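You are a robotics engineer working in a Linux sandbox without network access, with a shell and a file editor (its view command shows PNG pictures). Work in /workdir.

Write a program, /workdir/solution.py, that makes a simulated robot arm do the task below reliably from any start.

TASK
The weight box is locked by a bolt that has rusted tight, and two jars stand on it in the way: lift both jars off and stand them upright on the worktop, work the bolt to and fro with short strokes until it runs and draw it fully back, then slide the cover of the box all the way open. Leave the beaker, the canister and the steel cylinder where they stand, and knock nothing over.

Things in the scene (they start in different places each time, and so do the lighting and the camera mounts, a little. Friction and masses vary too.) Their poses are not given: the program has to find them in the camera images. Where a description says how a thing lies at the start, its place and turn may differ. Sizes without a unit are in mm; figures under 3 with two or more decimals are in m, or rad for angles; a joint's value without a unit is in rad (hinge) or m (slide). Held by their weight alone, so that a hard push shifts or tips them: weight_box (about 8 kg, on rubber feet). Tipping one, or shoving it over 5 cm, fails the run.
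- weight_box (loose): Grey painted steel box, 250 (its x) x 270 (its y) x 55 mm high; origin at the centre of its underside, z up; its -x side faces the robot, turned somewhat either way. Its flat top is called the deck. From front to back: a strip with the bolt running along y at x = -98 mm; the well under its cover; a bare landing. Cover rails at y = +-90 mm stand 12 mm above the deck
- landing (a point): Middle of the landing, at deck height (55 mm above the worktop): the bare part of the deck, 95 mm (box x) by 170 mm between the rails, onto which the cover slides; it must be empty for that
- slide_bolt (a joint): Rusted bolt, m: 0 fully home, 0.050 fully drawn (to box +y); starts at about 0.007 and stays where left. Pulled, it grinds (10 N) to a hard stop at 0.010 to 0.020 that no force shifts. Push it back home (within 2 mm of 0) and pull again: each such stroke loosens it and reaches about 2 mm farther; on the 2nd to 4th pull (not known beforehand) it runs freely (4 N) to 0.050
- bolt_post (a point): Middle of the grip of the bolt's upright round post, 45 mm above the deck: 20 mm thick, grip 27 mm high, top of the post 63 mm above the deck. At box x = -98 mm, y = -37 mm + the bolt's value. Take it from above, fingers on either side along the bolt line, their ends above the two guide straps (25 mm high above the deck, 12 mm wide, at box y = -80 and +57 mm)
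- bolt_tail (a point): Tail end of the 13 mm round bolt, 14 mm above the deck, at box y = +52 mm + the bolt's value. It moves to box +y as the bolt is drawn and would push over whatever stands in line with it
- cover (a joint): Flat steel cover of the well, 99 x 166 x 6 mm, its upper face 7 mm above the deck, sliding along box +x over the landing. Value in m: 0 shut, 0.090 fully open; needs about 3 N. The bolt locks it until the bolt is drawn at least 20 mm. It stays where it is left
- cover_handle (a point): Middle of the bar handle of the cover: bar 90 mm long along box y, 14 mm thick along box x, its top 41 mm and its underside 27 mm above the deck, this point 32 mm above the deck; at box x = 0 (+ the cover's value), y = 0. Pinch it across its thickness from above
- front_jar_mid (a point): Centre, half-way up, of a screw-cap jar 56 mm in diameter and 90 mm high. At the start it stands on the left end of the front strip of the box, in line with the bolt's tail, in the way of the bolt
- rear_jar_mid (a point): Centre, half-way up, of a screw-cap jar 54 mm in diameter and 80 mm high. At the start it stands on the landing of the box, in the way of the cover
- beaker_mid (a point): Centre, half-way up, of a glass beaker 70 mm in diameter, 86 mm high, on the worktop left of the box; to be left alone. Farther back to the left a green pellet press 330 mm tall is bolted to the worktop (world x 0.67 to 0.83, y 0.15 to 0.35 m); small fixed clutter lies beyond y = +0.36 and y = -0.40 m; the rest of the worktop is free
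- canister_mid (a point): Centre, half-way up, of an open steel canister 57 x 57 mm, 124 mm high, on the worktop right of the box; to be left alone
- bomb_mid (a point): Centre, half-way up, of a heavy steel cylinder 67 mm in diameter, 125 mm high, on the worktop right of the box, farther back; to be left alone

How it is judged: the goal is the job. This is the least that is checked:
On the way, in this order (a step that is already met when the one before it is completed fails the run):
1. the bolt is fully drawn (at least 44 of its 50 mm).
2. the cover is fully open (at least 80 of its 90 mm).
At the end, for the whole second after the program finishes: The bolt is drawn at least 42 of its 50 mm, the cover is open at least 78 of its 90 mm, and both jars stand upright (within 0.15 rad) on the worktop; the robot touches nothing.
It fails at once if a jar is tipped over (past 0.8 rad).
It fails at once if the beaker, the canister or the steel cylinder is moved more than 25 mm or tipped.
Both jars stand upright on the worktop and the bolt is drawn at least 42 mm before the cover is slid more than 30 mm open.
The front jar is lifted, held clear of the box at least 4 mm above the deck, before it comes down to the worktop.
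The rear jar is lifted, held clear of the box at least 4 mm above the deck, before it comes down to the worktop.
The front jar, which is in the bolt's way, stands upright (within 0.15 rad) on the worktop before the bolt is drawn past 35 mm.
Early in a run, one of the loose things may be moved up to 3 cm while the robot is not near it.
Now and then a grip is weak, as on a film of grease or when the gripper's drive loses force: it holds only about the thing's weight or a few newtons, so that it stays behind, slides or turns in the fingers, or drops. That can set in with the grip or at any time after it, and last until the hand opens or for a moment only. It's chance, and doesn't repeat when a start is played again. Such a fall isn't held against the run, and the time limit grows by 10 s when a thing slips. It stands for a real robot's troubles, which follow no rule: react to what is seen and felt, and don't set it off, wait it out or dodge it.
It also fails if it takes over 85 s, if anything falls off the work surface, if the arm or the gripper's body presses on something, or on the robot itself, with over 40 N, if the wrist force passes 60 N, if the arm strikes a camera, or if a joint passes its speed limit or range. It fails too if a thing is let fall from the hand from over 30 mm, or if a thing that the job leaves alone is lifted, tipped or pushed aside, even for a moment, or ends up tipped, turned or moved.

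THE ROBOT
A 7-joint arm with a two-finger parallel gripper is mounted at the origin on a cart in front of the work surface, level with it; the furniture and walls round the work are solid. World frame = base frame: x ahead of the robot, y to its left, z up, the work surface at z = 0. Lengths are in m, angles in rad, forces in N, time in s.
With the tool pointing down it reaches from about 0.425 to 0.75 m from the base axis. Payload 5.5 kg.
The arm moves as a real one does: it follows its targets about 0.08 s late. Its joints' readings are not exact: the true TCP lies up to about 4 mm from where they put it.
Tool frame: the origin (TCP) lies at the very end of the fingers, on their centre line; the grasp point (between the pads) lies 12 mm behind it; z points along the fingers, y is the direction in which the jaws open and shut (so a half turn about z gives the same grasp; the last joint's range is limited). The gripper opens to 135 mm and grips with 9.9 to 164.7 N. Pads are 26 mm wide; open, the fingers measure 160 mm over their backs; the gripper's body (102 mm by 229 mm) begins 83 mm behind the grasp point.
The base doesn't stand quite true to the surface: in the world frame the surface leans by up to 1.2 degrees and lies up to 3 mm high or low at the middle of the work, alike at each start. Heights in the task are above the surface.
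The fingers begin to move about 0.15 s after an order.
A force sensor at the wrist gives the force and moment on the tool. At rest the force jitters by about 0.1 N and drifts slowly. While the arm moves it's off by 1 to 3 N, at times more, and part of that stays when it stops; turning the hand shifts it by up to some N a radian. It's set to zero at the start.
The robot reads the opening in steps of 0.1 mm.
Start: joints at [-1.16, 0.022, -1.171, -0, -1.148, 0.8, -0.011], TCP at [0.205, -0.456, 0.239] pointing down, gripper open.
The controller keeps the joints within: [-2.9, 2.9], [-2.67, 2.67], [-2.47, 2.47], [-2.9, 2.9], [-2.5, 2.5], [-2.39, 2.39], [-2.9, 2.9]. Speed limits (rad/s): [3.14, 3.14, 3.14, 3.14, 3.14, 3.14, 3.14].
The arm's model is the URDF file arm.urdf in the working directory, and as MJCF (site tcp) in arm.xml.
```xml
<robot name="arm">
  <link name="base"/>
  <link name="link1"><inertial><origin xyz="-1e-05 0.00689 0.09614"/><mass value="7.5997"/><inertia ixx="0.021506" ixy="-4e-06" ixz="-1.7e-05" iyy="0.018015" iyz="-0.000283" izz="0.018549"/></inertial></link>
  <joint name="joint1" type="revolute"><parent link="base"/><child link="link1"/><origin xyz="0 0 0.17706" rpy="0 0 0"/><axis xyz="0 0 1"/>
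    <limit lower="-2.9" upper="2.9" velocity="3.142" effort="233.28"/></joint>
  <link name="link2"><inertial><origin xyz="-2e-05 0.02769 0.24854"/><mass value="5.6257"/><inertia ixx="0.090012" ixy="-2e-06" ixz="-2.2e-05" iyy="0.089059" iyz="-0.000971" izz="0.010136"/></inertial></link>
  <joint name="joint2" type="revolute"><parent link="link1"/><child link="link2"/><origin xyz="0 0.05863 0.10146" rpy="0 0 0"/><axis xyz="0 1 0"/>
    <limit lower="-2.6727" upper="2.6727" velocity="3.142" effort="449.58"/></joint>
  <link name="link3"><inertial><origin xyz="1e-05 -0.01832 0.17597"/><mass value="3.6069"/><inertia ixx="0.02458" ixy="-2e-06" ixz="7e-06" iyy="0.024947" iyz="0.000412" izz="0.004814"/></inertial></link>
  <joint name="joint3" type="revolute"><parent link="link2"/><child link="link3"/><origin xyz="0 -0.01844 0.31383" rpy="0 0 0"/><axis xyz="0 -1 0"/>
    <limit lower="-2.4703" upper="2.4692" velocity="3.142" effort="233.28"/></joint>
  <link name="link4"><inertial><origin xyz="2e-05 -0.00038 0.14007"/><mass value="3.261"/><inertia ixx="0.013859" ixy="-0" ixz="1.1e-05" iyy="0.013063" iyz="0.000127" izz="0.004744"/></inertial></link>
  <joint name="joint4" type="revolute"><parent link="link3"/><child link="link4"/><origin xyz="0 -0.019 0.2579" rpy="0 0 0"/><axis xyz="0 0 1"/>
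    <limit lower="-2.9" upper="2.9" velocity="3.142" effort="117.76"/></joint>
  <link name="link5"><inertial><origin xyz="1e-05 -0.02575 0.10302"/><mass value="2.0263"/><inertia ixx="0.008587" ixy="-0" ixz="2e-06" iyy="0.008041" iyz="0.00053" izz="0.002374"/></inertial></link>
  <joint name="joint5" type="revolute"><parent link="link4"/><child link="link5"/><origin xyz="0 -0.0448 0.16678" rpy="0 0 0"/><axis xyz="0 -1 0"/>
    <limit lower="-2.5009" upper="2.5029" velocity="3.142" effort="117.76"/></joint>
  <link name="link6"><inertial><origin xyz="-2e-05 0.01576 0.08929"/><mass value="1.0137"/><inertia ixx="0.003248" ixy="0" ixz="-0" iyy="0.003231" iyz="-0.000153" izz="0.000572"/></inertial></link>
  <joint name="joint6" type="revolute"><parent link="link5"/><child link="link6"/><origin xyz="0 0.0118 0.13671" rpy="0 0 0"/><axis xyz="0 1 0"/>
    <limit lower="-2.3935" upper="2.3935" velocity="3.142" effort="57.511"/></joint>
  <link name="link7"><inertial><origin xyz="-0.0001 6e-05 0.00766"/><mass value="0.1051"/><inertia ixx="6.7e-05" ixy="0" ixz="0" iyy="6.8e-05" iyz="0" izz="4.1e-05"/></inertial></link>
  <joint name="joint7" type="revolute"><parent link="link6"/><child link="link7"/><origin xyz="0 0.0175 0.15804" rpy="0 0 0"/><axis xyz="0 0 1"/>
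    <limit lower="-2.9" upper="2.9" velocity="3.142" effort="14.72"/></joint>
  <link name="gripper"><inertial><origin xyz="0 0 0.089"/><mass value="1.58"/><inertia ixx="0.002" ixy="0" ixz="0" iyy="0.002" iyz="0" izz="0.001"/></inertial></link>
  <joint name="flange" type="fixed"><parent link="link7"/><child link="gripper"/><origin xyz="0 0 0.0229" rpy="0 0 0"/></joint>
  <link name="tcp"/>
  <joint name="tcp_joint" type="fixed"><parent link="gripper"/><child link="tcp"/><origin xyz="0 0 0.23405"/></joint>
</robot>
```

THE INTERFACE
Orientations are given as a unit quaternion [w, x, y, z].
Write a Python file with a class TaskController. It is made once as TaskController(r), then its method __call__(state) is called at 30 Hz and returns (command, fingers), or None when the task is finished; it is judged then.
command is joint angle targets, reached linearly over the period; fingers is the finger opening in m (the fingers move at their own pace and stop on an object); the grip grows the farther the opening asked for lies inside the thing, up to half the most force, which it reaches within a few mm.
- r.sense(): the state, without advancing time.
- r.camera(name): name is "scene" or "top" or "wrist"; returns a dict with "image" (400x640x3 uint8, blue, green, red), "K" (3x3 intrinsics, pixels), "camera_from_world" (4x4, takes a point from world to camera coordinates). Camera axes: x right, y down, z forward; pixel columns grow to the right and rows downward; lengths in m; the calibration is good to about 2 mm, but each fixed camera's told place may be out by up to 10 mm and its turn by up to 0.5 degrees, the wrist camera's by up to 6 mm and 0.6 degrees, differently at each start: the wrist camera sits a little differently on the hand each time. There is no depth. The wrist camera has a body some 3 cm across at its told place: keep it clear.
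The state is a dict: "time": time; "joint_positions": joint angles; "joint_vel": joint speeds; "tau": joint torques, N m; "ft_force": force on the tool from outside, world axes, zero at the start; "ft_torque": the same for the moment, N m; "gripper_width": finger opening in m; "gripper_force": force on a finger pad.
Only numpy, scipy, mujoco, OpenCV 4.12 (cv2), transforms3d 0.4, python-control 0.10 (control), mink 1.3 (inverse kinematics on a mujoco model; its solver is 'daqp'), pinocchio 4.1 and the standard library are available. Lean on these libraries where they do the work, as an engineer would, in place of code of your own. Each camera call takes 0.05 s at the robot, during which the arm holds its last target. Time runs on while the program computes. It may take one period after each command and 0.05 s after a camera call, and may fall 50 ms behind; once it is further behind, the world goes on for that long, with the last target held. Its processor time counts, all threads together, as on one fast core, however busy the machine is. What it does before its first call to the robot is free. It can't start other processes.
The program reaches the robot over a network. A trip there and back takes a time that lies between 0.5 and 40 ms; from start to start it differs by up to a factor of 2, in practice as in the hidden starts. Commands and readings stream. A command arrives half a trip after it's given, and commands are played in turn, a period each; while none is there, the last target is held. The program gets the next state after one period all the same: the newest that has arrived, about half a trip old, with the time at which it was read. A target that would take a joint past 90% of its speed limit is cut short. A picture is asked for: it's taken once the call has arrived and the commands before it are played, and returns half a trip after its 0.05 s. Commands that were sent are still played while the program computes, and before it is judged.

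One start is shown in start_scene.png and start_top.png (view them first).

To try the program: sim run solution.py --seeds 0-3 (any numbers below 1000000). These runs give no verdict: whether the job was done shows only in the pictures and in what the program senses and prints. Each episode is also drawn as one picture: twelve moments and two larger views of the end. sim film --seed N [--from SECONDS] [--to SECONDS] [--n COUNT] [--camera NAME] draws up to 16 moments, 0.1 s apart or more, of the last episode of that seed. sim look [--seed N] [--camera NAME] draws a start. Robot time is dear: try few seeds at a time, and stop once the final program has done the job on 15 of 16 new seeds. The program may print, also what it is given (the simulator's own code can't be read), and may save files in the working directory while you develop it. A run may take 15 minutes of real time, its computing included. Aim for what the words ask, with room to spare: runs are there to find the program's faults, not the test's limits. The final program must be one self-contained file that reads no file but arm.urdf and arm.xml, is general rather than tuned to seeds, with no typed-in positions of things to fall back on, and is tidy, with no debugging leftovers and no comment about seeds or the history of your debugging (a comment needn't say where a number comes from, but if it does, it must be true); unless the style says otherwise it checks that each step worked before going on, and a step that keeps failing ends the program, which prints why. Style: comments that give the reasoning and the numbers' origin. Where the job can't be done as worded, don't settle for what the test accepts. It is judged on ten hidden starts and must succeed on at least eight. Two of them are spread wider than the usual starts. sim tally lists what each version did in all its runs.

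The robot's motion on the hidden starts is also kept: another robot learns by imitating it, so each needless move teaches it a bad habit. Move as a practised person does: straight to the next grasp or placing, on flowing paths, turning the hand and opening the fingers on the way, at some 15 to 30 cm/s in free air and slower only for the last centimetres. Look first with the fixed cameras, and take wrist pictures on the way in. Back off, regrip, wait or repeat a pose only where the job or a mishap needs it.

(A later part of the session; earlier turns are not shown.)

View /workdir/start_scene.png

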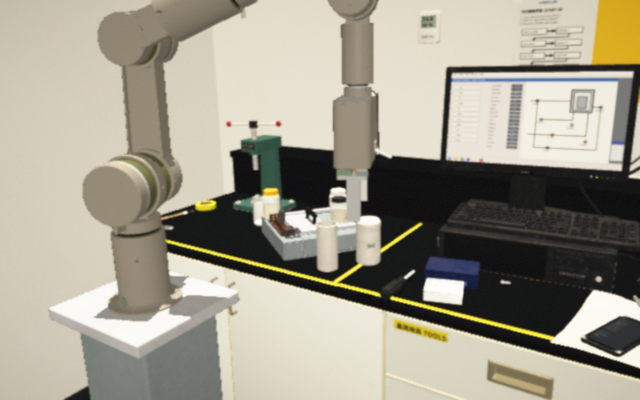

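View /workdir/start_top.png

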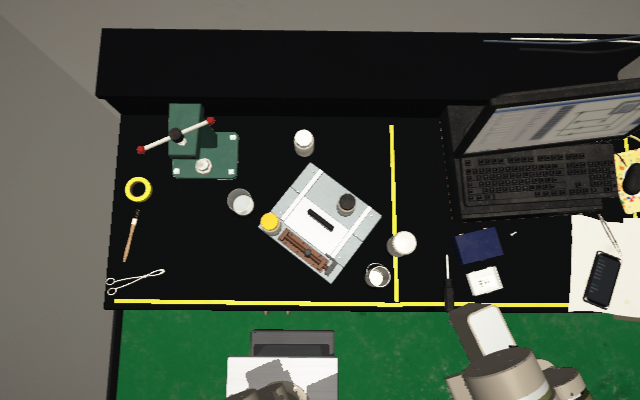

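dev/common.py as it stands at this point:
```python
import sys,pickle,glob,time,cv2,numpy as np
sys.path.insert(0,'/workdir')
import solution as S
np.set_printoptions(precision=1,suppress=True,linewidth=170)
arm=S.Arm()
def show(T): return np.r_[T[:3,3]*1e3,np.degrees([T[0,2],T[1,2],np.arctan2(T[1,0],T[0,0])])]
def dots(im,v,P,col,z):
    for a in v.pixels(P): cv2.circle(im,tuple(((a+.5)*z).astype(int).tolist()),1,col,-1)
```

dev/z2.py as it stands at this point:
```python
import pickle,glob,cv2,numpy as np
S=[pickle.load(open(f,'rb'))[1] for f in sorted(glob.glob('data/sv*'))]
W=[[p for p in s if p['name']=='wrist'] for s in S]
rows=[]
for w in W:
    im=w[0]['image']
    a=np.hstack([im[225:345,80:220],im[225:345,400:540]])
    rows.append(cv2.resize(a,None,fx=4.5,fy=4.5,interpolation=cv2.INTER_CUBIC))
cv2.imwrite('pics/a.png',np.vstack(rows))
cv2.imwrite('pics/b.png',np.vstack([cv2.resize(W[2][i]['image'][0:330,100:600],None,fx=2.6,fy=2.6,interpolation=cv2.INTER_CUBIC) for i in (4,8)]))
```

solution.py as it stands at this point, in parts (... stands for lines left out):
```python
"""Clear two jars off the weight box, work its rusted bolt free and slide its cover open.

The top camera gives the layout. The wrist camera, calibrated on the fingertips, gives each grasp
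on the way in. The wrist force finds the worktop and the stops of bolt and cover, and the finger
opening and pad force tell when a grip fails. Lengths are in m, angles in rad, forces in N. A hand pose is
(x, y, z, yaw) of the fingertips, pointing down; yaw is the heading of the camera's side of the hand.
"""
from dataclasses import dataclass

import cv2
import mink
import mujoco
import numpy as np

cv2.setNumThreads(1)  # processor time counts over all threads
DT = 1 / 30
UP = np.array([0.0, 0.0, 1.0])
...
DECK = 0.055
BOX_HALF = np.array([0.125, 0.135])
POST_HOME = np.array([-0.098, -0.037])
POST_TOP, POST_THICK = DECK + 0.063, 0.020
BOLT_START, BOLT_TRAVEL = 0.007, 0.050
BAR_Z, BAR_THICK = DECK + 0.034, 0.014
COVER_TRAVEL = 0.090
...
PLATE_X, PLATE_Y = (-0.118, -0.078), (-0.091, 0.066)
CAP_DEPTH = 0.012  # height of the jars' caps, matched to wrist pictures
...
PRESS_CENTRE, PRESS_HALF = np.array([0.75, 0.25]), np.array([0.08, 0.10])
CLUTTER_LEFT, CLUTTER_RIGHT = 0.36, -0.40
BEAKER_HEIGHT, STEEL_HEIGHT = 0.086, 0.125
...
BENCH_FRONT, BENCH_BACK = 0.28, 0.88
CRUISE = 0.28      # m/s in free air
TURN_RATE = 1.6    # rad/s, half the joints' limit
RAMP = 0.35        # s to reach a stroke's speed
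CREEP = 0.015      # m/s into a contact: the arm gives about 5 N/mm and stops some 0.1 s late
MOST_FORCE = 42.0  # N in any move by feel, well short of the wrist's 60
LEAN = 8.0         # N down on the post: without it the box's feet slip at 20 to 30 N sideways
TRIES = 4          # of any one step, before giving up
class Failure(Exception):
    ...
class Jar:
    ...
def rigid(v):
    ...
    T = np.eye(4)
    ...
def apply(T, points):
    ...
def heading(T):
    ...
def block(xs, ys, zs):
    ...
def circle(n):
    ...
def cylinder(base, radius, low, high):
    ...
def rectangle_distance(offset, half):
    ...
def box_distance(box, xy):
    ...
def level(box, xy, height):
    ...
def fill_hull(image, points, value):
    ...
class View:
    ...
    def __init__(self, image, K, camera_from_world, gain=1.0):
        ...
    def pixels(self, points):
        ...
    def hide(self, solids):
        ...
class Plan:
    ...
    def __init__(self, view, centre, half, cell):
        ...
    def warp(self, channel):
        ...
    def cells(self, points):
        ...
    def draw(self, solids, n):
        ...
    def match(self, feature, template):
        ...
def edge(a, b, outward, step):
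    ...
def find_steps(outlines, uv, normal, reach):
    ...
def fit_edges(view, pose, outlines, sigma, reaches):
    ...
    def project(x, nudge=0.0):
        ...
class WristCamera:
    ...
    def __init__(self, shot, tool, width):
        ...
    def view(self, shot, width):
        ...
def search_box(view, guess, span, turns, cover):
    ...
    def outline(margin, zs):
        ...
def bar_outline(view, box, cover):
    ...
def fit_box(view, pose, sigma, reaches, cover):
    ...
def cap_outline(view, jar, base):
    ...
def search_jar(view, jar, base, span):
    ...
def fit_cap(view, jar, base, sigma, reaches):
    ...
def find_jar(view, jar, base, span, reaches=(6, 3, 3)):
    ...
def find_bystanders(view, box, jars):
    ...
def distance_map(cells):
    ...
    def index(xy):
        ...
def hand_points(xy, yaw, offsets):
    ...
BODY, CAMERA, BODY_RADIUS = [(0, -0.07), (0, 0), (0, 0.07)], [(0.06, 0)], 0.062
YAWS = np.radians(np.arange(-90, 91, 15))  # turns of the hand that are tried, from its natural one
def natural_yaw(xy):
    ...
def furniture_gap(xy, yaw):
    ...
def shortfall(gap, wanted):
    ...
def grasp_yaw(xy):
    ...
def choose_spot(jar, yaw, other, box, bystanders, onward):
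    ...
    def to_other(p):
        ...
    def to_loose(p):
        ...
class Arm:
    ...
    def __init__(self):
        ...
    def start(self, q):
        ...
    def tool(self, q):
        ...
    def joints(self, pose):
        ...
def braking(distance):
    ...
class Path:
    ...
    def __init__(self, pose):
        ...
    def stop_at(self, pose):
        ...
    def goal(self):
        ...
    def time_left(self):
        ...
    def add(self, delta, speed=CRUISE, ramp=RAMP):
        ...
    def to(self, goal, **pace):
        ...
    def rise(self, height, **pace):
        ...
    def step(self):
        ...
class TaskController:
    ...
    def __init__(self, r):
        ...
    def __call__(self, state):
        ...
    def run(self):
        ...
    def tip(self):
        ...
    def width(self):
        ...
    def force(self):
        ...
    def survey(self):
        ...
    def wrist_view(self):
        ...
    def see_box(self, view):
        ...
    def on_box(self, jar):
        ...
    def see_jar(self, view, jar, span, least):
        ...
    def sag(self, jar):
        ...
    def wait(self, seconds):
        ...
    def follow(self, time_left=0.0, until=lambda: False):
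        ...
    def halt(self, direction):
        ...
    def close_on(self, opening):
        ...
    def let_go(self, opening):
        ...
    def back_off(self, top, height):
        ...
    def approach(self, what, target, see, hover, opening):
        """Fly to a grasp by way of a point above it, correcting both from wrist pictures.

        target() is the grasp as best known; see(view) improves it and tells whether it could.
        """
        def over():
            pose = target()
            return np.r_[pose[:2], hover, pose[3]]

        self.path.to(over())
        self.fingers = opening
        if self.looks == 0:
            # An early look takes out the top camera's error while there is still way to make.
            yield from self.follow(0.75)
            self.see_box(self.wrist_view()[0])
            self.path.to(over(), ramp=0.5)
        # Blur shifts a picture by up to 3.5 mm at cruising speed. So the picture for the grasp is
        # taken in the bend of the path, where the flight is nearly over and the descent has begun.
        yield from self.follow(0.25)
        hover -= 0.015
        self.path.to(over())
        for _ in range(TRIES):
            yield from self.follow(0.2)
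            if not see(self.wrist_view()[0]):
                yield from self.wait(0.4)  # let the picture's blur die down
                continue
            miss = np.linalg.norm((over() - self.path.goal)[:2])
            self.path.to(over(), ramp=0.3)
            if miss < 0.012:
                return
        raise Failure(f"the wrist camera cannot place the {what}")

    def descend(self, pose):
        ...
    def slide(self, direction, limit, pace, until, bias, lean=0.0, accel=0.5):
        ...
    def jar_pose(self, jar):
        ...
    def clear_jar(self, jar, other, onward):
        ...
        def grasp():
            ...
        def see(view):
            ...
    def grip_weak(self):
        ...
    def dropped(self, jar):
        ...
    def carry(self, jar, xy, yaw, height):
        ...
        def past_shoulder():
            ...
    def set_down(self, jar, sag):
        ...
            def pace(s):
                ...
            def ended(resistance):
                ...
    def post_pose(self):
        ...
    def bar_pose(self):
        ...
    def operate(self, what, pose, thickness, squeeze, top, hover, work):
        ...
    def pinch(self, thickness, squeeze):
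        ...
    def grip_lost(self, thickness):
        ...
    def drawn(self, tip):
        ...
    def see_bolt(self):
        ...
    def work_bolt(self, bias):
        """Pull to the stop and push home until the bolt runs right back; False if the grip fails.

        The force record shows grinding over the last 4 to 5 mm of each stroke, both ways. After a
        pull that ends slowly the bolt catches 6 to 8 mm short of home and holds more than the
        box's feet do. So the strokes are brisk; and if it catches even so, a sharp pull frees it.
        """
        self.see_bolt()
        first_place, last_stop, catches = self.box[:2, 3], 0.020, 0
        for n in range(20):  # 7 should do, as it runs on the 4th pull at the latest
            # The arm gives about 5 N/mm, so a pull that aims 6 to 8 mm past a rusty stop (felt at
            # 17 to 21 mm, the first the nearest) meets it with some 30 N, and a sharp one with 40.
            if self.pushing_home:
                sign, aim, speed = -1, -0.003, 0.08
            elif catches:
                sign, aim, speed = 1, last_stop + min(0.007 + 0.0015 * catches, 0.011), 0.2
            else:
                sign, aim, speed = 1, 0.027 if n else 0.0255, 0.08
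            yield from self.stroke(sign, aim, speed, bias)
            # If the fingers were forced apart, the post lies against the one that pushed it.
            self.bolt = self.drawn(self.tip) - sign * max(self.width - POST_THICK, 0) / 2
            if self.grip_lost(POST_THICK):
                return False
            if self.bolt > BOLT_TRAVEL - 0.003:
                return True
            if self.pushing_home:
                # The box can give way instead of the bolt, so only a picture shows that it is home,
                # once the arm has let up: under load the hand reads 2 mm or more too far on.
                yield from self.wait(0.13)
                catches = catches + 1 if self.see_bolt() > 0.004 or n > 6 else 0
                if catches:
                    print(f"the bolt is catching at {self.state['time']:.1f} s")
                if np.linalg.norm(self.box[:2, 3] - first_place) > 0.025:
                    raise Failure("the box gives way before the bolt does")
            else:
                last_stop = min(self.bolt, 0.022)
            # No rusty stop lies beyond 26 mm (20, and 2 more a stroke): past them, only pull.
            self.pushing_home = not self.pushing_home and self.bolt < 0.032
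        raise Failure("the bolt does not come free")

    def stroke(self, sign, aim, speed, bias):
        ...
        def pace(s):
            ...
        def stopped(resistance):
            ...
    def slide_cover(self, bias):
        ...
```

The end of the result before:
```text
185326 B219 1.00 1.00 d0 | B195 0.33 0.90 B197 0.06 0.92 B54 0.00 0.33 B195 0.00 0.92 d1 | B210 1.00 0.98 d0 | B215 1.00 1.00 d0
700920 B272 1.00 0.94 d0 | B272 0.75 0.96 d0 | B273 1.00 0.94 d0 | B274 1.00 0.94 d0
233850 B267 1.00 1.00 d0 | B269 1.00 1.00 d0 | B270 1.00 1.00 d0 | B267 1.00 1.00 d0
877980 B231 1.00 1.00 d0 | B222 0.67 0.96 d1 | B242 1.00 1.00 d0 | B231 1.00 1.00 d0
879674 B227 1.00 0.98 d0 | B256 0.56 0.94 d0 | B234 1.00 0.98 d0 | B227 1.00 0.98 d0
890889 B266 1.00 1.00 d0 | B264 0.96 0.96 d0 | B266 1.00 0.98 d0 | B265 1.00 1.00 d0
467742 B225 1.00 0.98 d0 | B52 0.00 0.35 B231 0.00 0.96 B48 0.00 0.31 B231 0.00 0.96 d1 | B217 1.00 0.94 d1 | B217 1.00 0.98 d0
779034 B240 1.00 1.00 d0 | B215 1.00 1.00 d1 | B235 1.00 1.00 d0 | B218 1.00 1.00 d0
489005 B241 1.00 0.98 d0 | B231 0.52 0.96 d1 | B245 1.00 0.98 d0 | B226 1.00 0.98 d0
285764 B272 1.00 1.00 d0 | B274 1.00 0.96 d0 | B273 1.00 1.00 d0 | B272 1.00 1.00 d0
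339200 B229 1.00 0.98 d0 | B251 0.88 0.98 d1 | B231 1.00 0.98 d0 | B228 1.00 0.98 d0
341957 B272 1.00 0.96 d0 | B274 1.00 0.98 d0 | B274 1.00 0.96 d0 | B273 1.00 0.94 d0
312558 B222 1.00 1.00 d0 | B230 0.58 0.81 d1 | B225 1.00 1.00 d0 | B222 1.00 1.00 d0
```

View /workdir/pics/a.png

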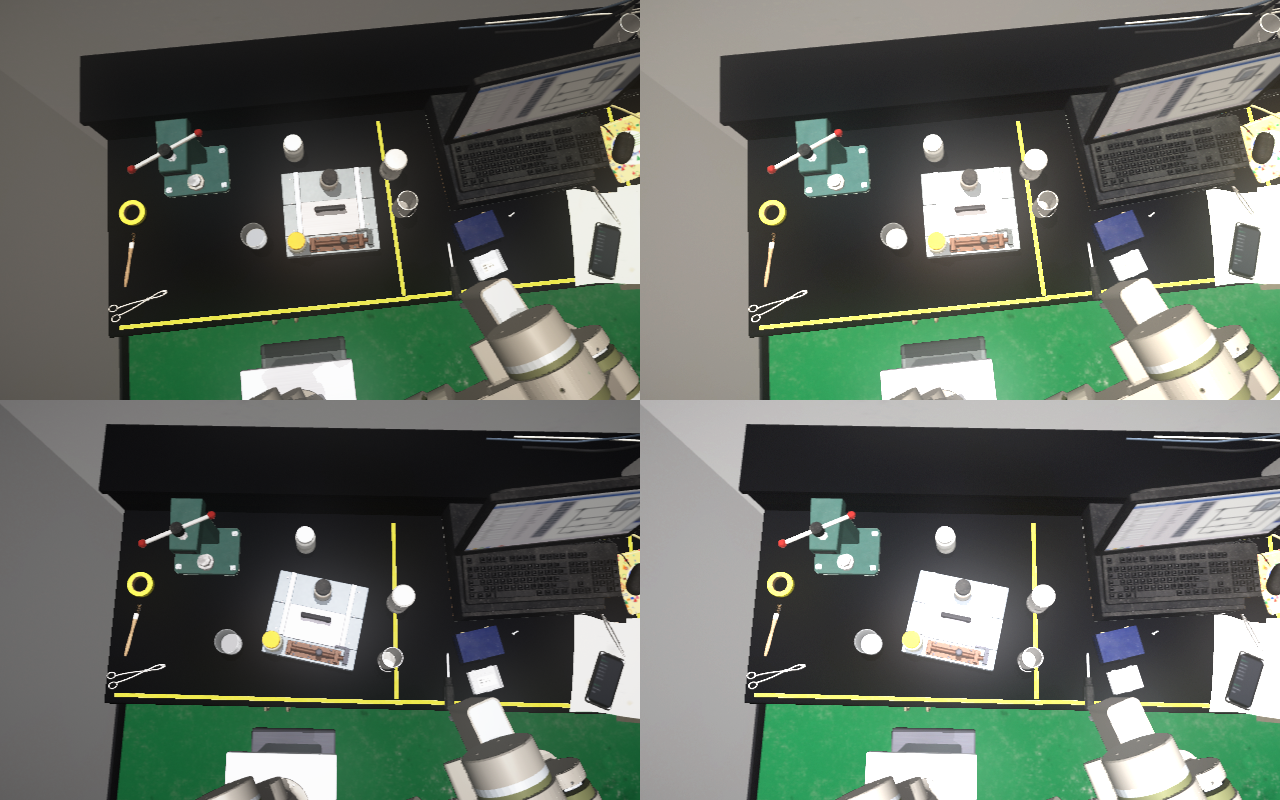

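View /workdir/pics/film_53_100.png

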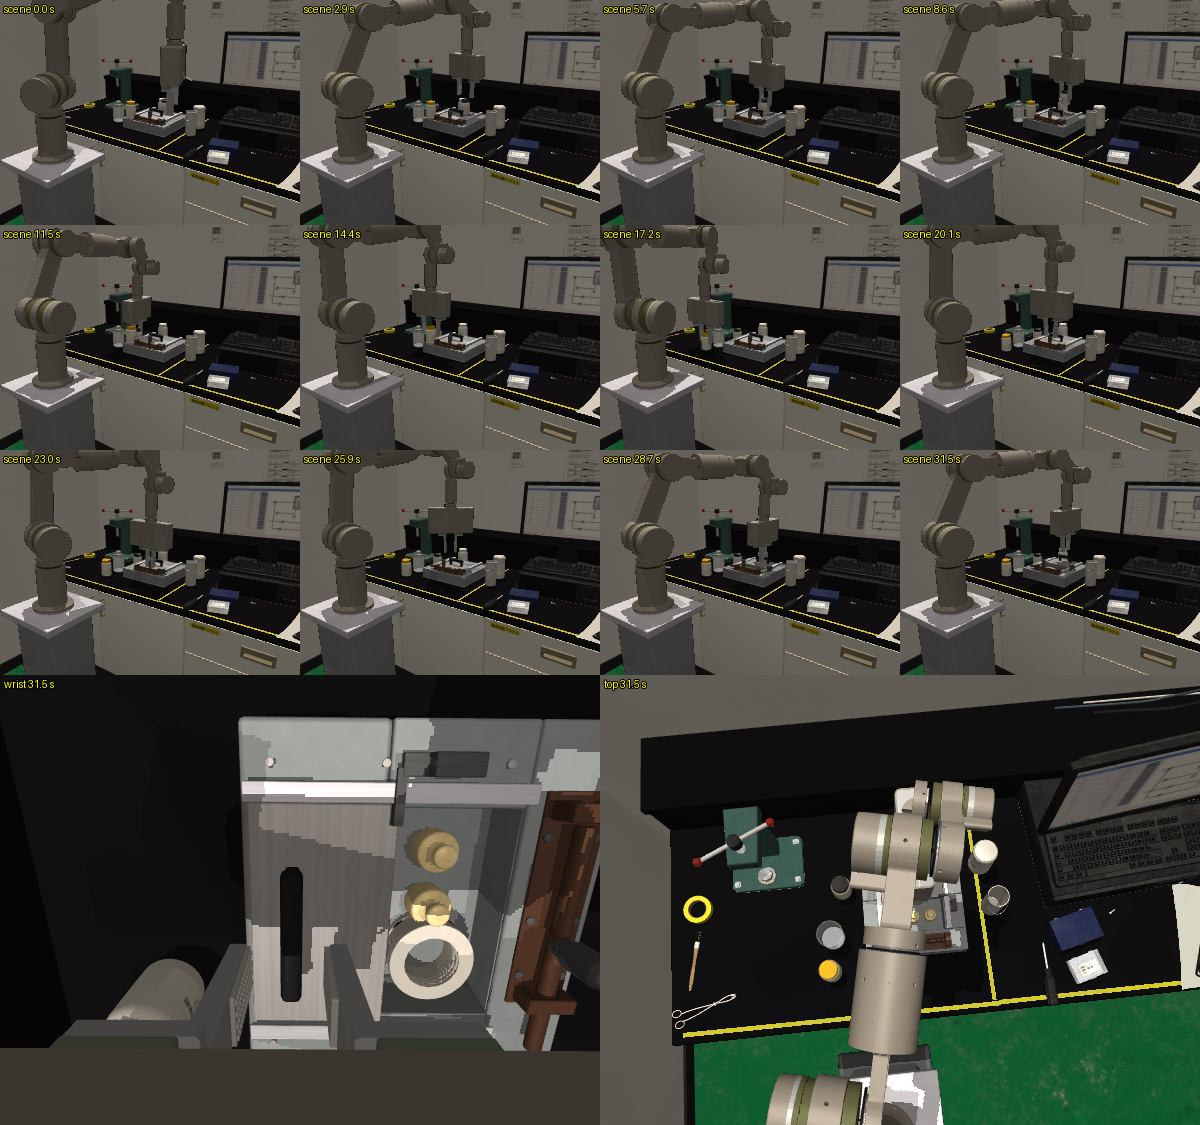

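```bash
cd /workdir && cat > dev/speed.py <<'E'
from common import *
ims=[]
for f in sorted(glob.glob('data/run*'))[-4:-2]:
    log,pics,ev,by=pickle.load(open(f,'rb'))
    t=np.array([l['time'] for l in log]);P=np.array([l['tip'] for l in log]);v=np.linalg.norm(np.diff(P,axis=0),axis=1)/np.maximum(np.diff(t),1e-3)
    im=np.full((420,1800,3),255,np.uint8);ims.append(im)
    for s in range(28): cv2.line(im,(s*66,0),(s*66,400),(220,220,220));cv2.putText(im,str(s),(s*66,415),0,.5,0)
    for y in range(5): cv2.line(im,(0,400-y*100),(1800,400-y*100),(220,220,220))
    cv2.polylines(im,[np.c_[t[1:]*66,400-v*1000].astype(np.int32)],False,(0,0,255))
    cv2.polylines(im,[np.c_[t*66,400-P[:,2]*1500].astype(np.int32)],False,(255,0,0))
    cv2.polylines(im,[np.c_[t*66,400-np.array([l['gripper_width'] for l in log])*1500].astype(np.int32)],False,(0,150,0))
    for p in pics: cv2.circle(im,(int(p['st']['time']*66),10),3,0,-1)
cv2.imwrite('pics/b.png',np.vstack(ims))
E
python dev/speed.py
```

View /workdir/pics/b.png

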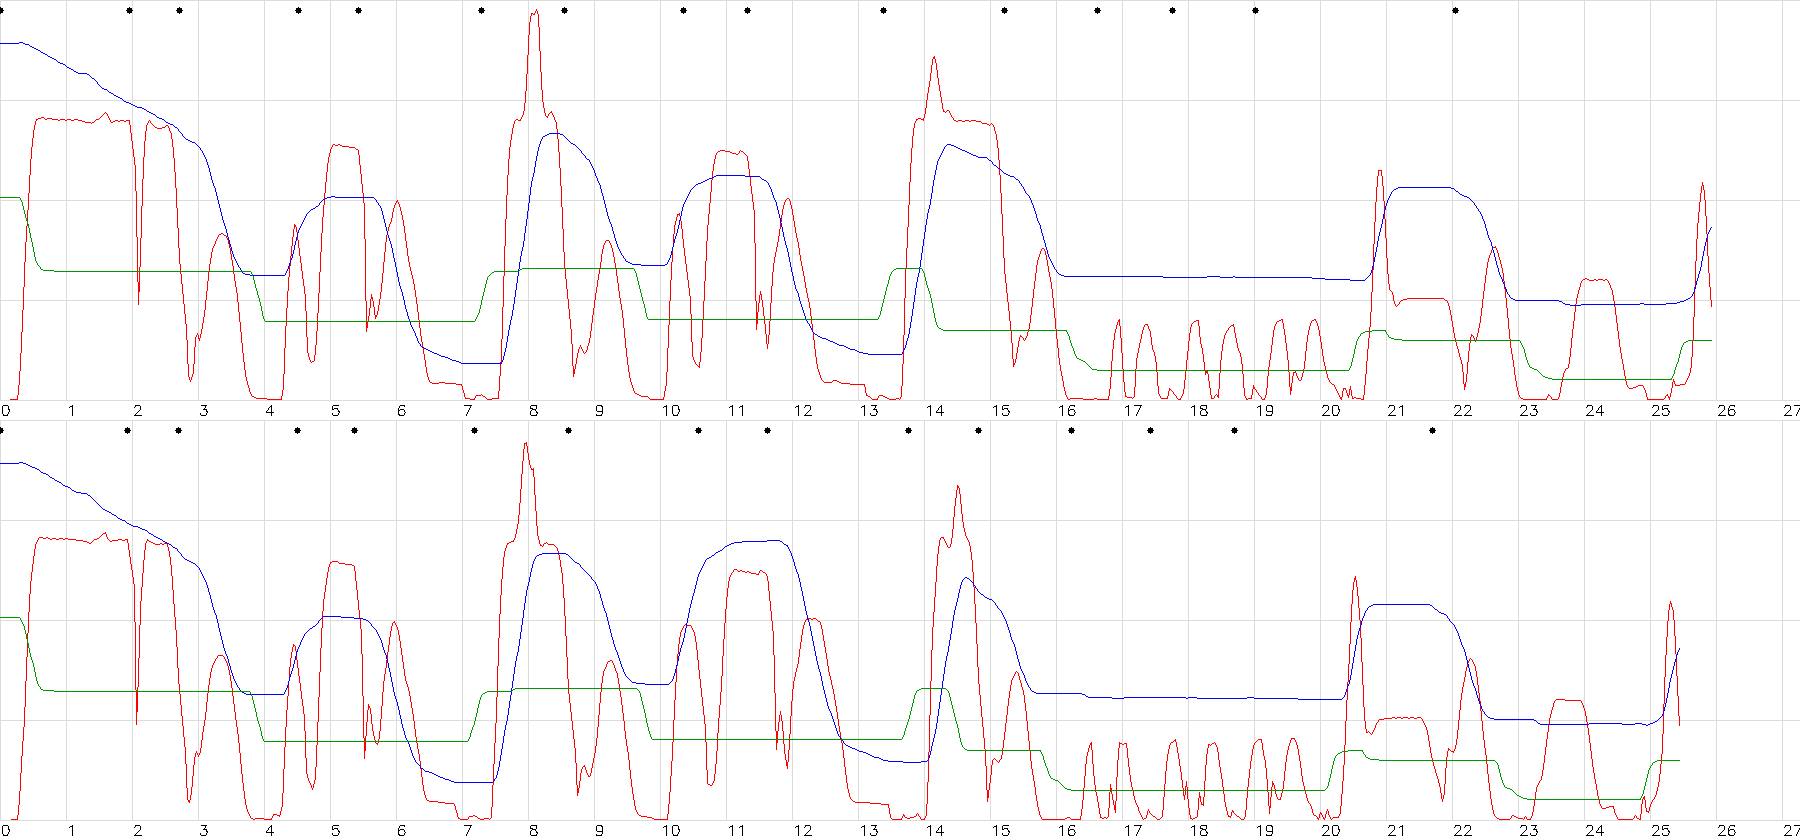

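```bash
cd /workdir && python - <<'E'
s=open('solution.py').read()
def rep(a,b):
    global s
    assert s.count(a)==1,a
    s=s.replace(a,b)
rep('''        self.path.to(over())
        self.fingers = opening
''','''        self.path.to(over(), ramp=0.5)  # a long ramp, as the hand may still be rising from its last job
        self.fingers = opening
''')
rep("yield from self.follow(0.25)\n        hover","yield from self.follow(0.3)\n        hover")
rep('''opening and pad force tell when a grip fails. Lengths are in m, angles in rad, forces in N. A hand pose is
(x, y, z, yaw) of the fingertips, pointing down; yaw is the heading of the camera's side of the hand.
''','''opening and pad force tell when a grip fails.

Lengths are in m, angles in rad, forces in N. A hand pose is (x, y, z, yaw) of the fingertips,
pointing down; yaw is the heading of the camera's side of the hand.
''')
rep("            # No rusty stop lies beyond 26 mm (20, and 2 more a stroke): past them, only pull.",
    "            # No rusty stop can lie beyond 24 mm (20, and 2 more a stroke): well past that, only pull.")
open('solution.py','w').write(s)
E
python -m pyflakes solution.py 2>/dev/null; sed -n '/def see_bolt/,$p' solution.py; md5sum solution.py; sim run solution.py --seeds 5001-5004
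```

```text
    def see_bolt(self):
        """Refit the box from the hand at rest on the post; the bolt's value, or NaN if not seen."""
        view, tool = self.wrist_view()
        return self.drawn(tool[:3, 3]) if self.see_box(view) else np.nan

    def work_bolt(self, bias):
        """Pull to the stop and push home until the bolt runs right back; False if the grip fails.

        The force record shows grinding over the last 4 to 5 mm of each stroke, both ways. After a
        pull that ends slowly the bolt catches 6 to 8 mm short of home and holds more than the
        box's feet do. So the strokes are brisk; and if it catches even so, a sharp pull frees it.
        """
        self.see_bolt()
        first_place, last_stop, catches = self.box[:2, 3], 0.020, 0
        for n in range(20):  # 7 should do, as it runs on the 4th pull at the latest
            # The arm gives about 5 N/mm, so a pull that aims 6 to 8 mm past a rusty stop (felt at
            # 17 to 21 mm, the first the nearest) meets it with some 30 N, and a sharp one with 40.
            if self.pushing_home:
                sign, aim, speed = -1, -0.003, 0.08
            elif catches:
                sign, aim, speed = 1, last_stop + min(0.007 + 0.0015 * catches, 0.011), 0.2
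            else:
                sign, aim, speed = 1, 0.027 if n else 0.0255, 0.08
            yield from self.stroke(sign, aim, speed, bias)
            # If the fingers were forced apart, the post lies against the one that pushed it.
            self.bolt = self.drawn(self.tip) - sign * max(self.width - POST_THICK, 0) / 2
            if self.grip_lost(POST_THICK):
                return False
            if self.bolt > BOLT_TRAVEL - 0.003:
                return True
            if self.pushing_home:
                # The box can give way instead of the bolt, so only a picture shows that it is home,
                # once the arm has let up: under load the hand reads 2 mm or more too far on.
                yield from self.wait(0.13)
                catches = catches + 1 if self.see_bolt() > 0.004 or n > 6 else 0
                if catches:
                    print(f"the bolt is catching at {self.state['time']:.1f} s")
                if np.linalg.norm(self.box[:2, 3] - first_place) > 0.025:
                    raise Failure("the box gives way before the bolt does")
            else:
                last_stop = min(self.bolt, 0.022)
            # No rusty stop can lie beyond 24 mm (20, and 2 more a stroke): well past that, only pull.
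            self.pushing_home = not self.pushing_home and self.bolt < 0.032
        raise Failure("the bolt does not come free")

    def stroke(self, sign, aim, speed, bias):
        """Pull the bolt (sign 1) or push it (-1) until it meets a stop.

        The hand runs 10 mm or more behind its target and stops too late to go by force. So the
        target runs to aim, a few mm past the stop, which bounds the force, and creeps on from
        there. A bolt that turns out to be free is taken on to its end.
        """
        start, ticks_since = self.drawn(self.path.pose[:3]), 0
        brisk, to_end = sign * (aim - start), BOLT_TRAVEL - start if sign > 0 else start

        def pace(s):
            nonlocal ticks_since
            if s < brisk - 1e-6:
                return min(speed, (brisk - s) / DT)
            ticks_since += 1
            runs_free = sign > 0 and self.drawn(self.tip) > 0.024
            return np.clip(braking(to_end + 0.001 - s), CREEP, 0.08) if runs_free else CREEP

        def stopped(resistance):
            # 18 N is well over the grinding, once the hand has had 0.15 s to slow down.
            firm = 12 if self.drawn(self.tip) > BOLT_TRAVEL - 0.003 else 18
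            return (ticks_since * DT > 0.15 and resistance > firm) or self.grip_lost(POST_THICK)

        yield from self.slide(sign * self.box[:3, 1], to_end + 0.015, pace, stopped, bias, LEAN, accel=12 * speed)

    def slide_cover(self, bias):
        """Slide the cover to its far stop; False if the hand is stopped or loses it short of that."""
        left = COVER_TRAVEL - self.cover
        # It needs 3 N, so 14 N is its stop, and still too little to shift the box.
        yield from self.slide(self.box[:3, 0], left + 0.014,
                              lambda s: np.clip(braking(left - s), CREEP, min(0.12, 0.03 + 6 * s)),
                              lambda f: f > 14 or self.grip_lost(BAR_THICK), bias)
        self.cover = apply(np.linalg.inv(self.box), self.tip)[0] - max(self.width - BAR_THICK, 0) / 2
        return self.cover > COVER_TRAVEL - 0.004
289350171c766f6dcf45f1278cb840d9  solution.py
seed 5001: ran (28.19 s)
  peaks (forces smoothed over 0.04 s; joint_speed as a share of its limit): {'wrist_N': 34.56, 'joint_speed': 0.53}
  printed:
    done at 26.9 s: bolt 50 mm, cover 90 mm
seed 5002: ran (27.86 s)
  peaks (forces smoothed over 0.04 s; joint_speed as a share of its limit): {'wrist_N': 34.91, 'joint_speed': 0.55}
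  printed:
    done at 26.5 s: bolt 49 mm, cover 90 mm
seed 5003: ran (27.17 s)
  peaks (forces smoothed over 0.04 s; joint_speed as a share of its limit): {'wrist_N': 38.4, 'joint_speed': 0.5}
  printed:
    done at 25.9 s: bolt 51 mm, cover 90 mm
seed 5004: ran (25.22 s)
  peaks (forces smoothed over 0.04 s; joint_speed as a share of its limit): {'wrist_N': 29.43, 'joint_speed': 0.5}
  printed:
    done at 23.9 s: bolt 50 mm, cover 90 mm
seed 5001 drawn, picture: /workdir/pics/film_57_5001.png
seed 5002 drawn, picture: /workdir/pics/film_57_5002.png
seed 5003 drawn, picture: /workdir/pics/film_57_5003.png
seed 5004 drawn, picture: /workdir/pics/film_57_5004.png
4 run
```

```bash
cd /workdir && sim run solution.py --seeds 5005-5008; cat > dev/ends.py <<'E'
import sys,glob,cv2,numpy as np,os
ims=[]
for s in sys.argv[1:]:
    f=max(glob.glob('pics/film_*_%s.png'%s),key=os.path.getmtime);im=cv2.imread(f)[675:]
    im=cv2.resize(im,None,fx=.75,fy=.75,interpolation=cv2.INTER_AREA);cv2.putText(im,s,(380,25),0,.8,(0,255,255),2);ims.append(im)
if len(ims)%2: ims.append(ims[0]*0)
cv2.imwrite('pics/a.png',np.vstack([np.hstack(ims[i:i+2]) for i in range(0,len(ims),2)]))
E
python dev/ends.py $(seq 5001 5008)
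```

View /workdir/pics/a.png

```text
seed 5005: ran (27.28 s)
  peaks (forces smoothed over 0.04 s; joint_speed as a share of its limit): {'wrist_N': 35.76, 'joint_speed': 0.62}
  printed:
    done at 26.0 s: bolt 50 mm, cover 90 mm
seed 5006: ran (28.87 s)
  peaks (forces smoothed over 0.04 s; joint_speed as a share of its limit): {'wrist_N': 36.85, 'joint_speed': 0.52}
  printed:
    done at 27.6 s: bolt 50 mm, cover 90 mm
seed 5007: ran (28.38 s)
  peaks (forces smoothed over 0.04 s; joint_speed as a share of its limit): {'wrist_N': 34.82, 'joint_speed': 0.52}
  printed:
    done at 27.1 s: bolt 51 mm, cover 89 mm
seed 5008: ran (26.05 s)
  peaks (forces smoothed over 0.04 s; joint_speed as a share of its limit): {'wrist_N': 34.43, 'joint_speed': 0.49}
  printed:
    done at 24.7 s: bolt 50 mm, cover 91 mm
seed 5005 drawn, picture: /workdir/pics/film_61_5005.png
seed 5006 drawn, picture: /workdir/pics/film_61_5006.png
seed 5007 drawn, picture: /workdir/pics/film_61_5007.png
seed 5008 drawn, picture: /workdir/pics/film_61_5008.png
4 run
```

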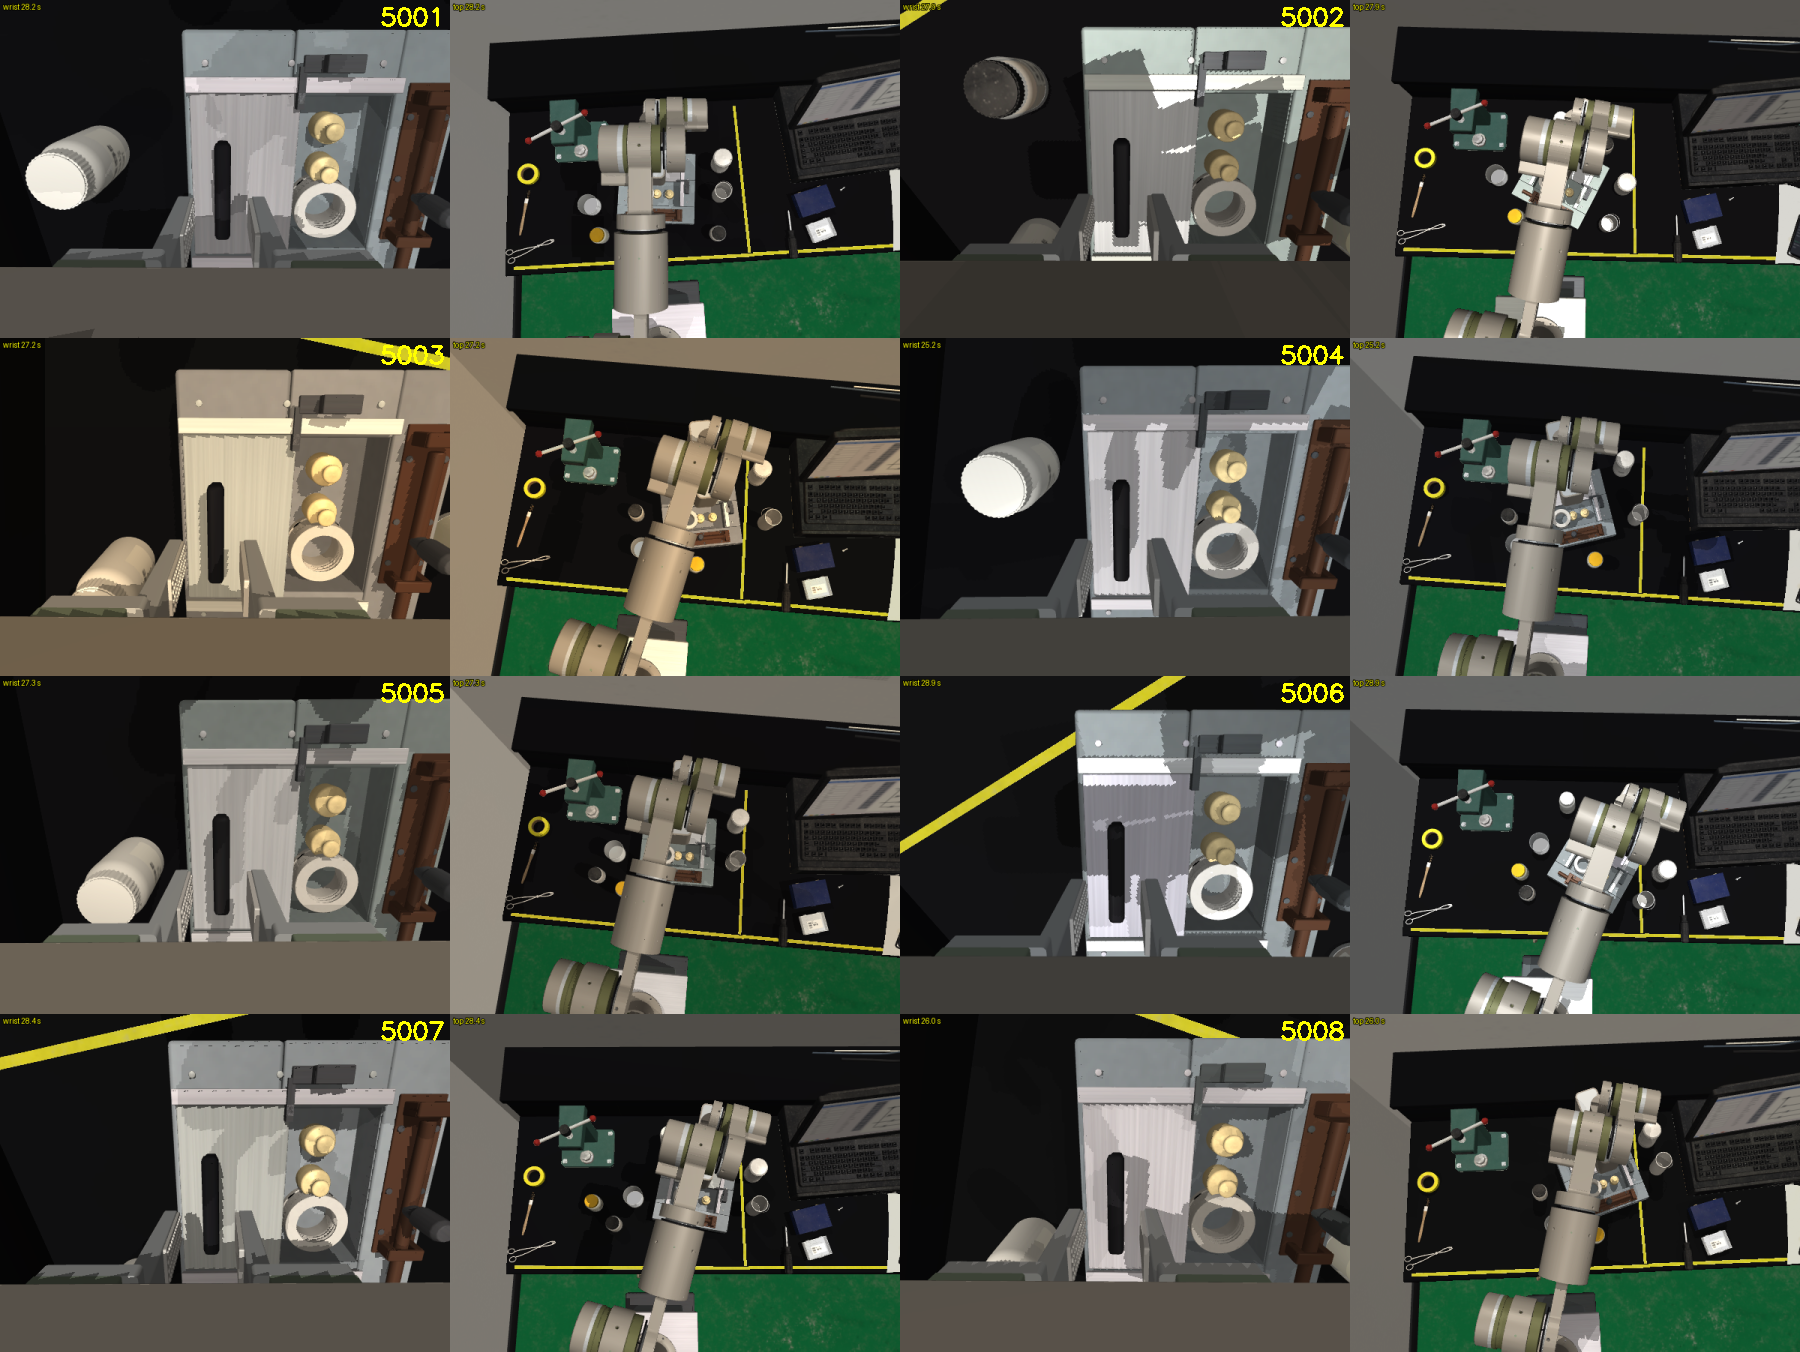

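```bash
cd /workdir && sim run solution.py --seeds 5009-5012
```

```text
seed 5009: ran (29.1 s)
  peaks (forces smoothed over 0.04 s; joint_speed as a share of its limit): {'wrist_N': 32.2, 'joint_speed': 0.51}
  printed:
    the grip on the front jar failed at 11.9 s
    done at 27.8 s: bolt 50 mm, cover 91 mm
seed 5010: ran (30.41 s)
  peaks (forces smoothed over 0.04 s; joint_speed as a share of its limit): {'wrist_N': 36.56, 'joint_speed': 0.52}
  printed:
    the bolt is catching at 22.6 s
    done at 29.1 s: bolt 50 mm, cover 90 mm
seed 5011: ran (27.98 s)
  peaks (forces smoothed over 0.04 s; joint_speed as a share of its limit): {'wrist_N': 35.74, 'joint_speed': 0.53}
  printed:
    done at 26.7 s: bolt 51 mm, cover 90 mm
seed 5012: ran (27.54 s)
  peaks (forces smoothed over 0.04 s; joint_speed as a share of its limit): {'wrist_N': 38.16, 'joint_speed': 0.53}
  printed:
    done at 26.2 s: bolt 50 mm, cover 90 mm
seed 5009 drawn, picture: /workdir/pics/film_65_5009.png
seed 5010 drawn, picture: /workdir/pics/film_65_5010.png
seed 5011 drawn, picture: /workdir/pics/film_65_5011.png
seed 5012 drawn, picture: /workdir/pics/film_65_5012.png
4 run
```

```bash
cd /workdir && sim run solution.py --seeds 5013-5016; python dev/ends.py $(seq 5009 5016); sim tally | tail -4; md5sum solution.py
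```

View /workdir/pics/a.png

```text
seed 5013: ran (30.01 s)
  peaks (forces smoothed over 0.04 s; joint_speed as a share of its limit): {'wrist_N': 35.65, 'joint_speed': 0.51}
  printed:
    the bolt is catching at 22.1 s
    done at 28.7 s: bolt 50 mm, cover 90 mm
seed 5014: ran (29.52 s)
  peaks (forces smoothed over 0.04 s; joint_speed as a share of its limit): {'wrist_N': 41.26, 'joint_speed': 0.53}
  printed:
    the bolt is catching at 21.7 s
    done at 28.2 s: bolt 51 mm, cover 89 mm
seed 5015: ran (26.42 s)
  peaks (forces smoothed over 0.04 s; joint_speed as a share of its limit): {'wrist_N': 34.76, 'joint_speed': 0.5}
  printed:
    done at 25.1 s: bolt 50 mm, cover 90 mm
seed 5016: ran (29.72 s)
  peaks (forces smoothed over 0.04 s; joint_speed as a share of its limit): {'wrist_N': 38.7, 'joint_speed': 0.52}
  printed:
    done at 28.4 s: bolt 50 mm, cover 90 mm
seed 5013 drawn, picture: /workdir/pics/film_69_5013.png
seed 5014 drawn, picture: /workdir/pics/film_69_5014.png
seed 5015 drawn, picture: /workdir/pics/film_69_5015.png
seed 5016 drawn, picture: /workdir/pics/film_69_5016.png
4 run
version 18, dev/logged.py: 4 runs, on seeds 0,4,6,100; peak wrist force 53 N, highest fall 0 mm, largest shift of a thing to be left alone 0 mm
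version 19, dev/logged.py: 3 runs, on seeds 0,4,100; peak wrist force 50 N, highest fall 0 mm, largest shift of a thing to be left alone 0 mm
version 20, dev/logged.py: 4 runs, on seeds 100,201-203; peak wrist force 37 N, highest fall 0 mm, largest shift of a thing to be left alone 0 mm
version 21, solution.py as it stands: 16 runs, on seeds 5001-5016; peak wrist force 41 N, highest fall 0 mm, largest shift of a thing to be left alone 0 mm
289350171c766f6dcf45f1278cb840d9  solution.py
```

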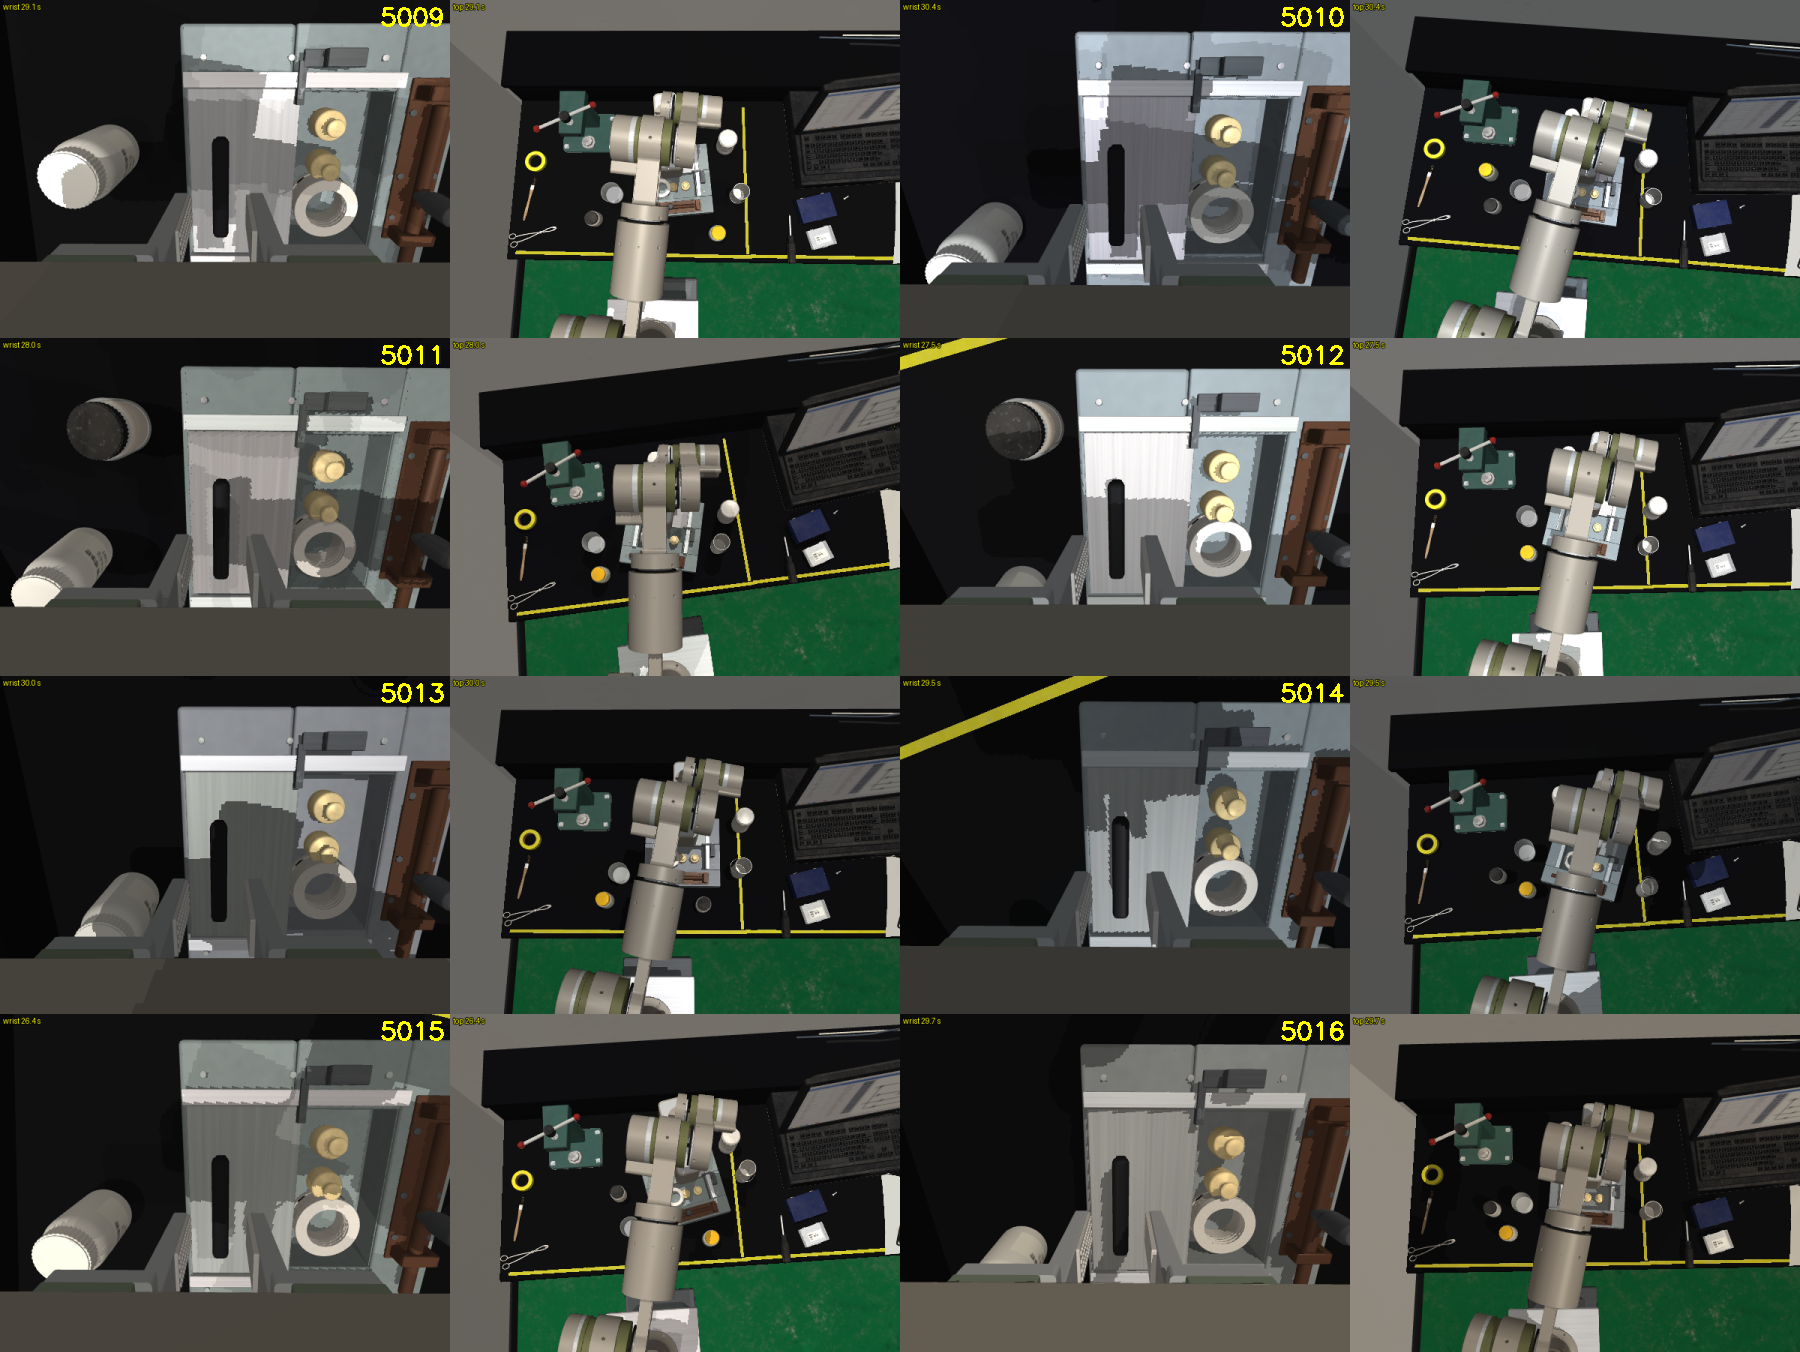

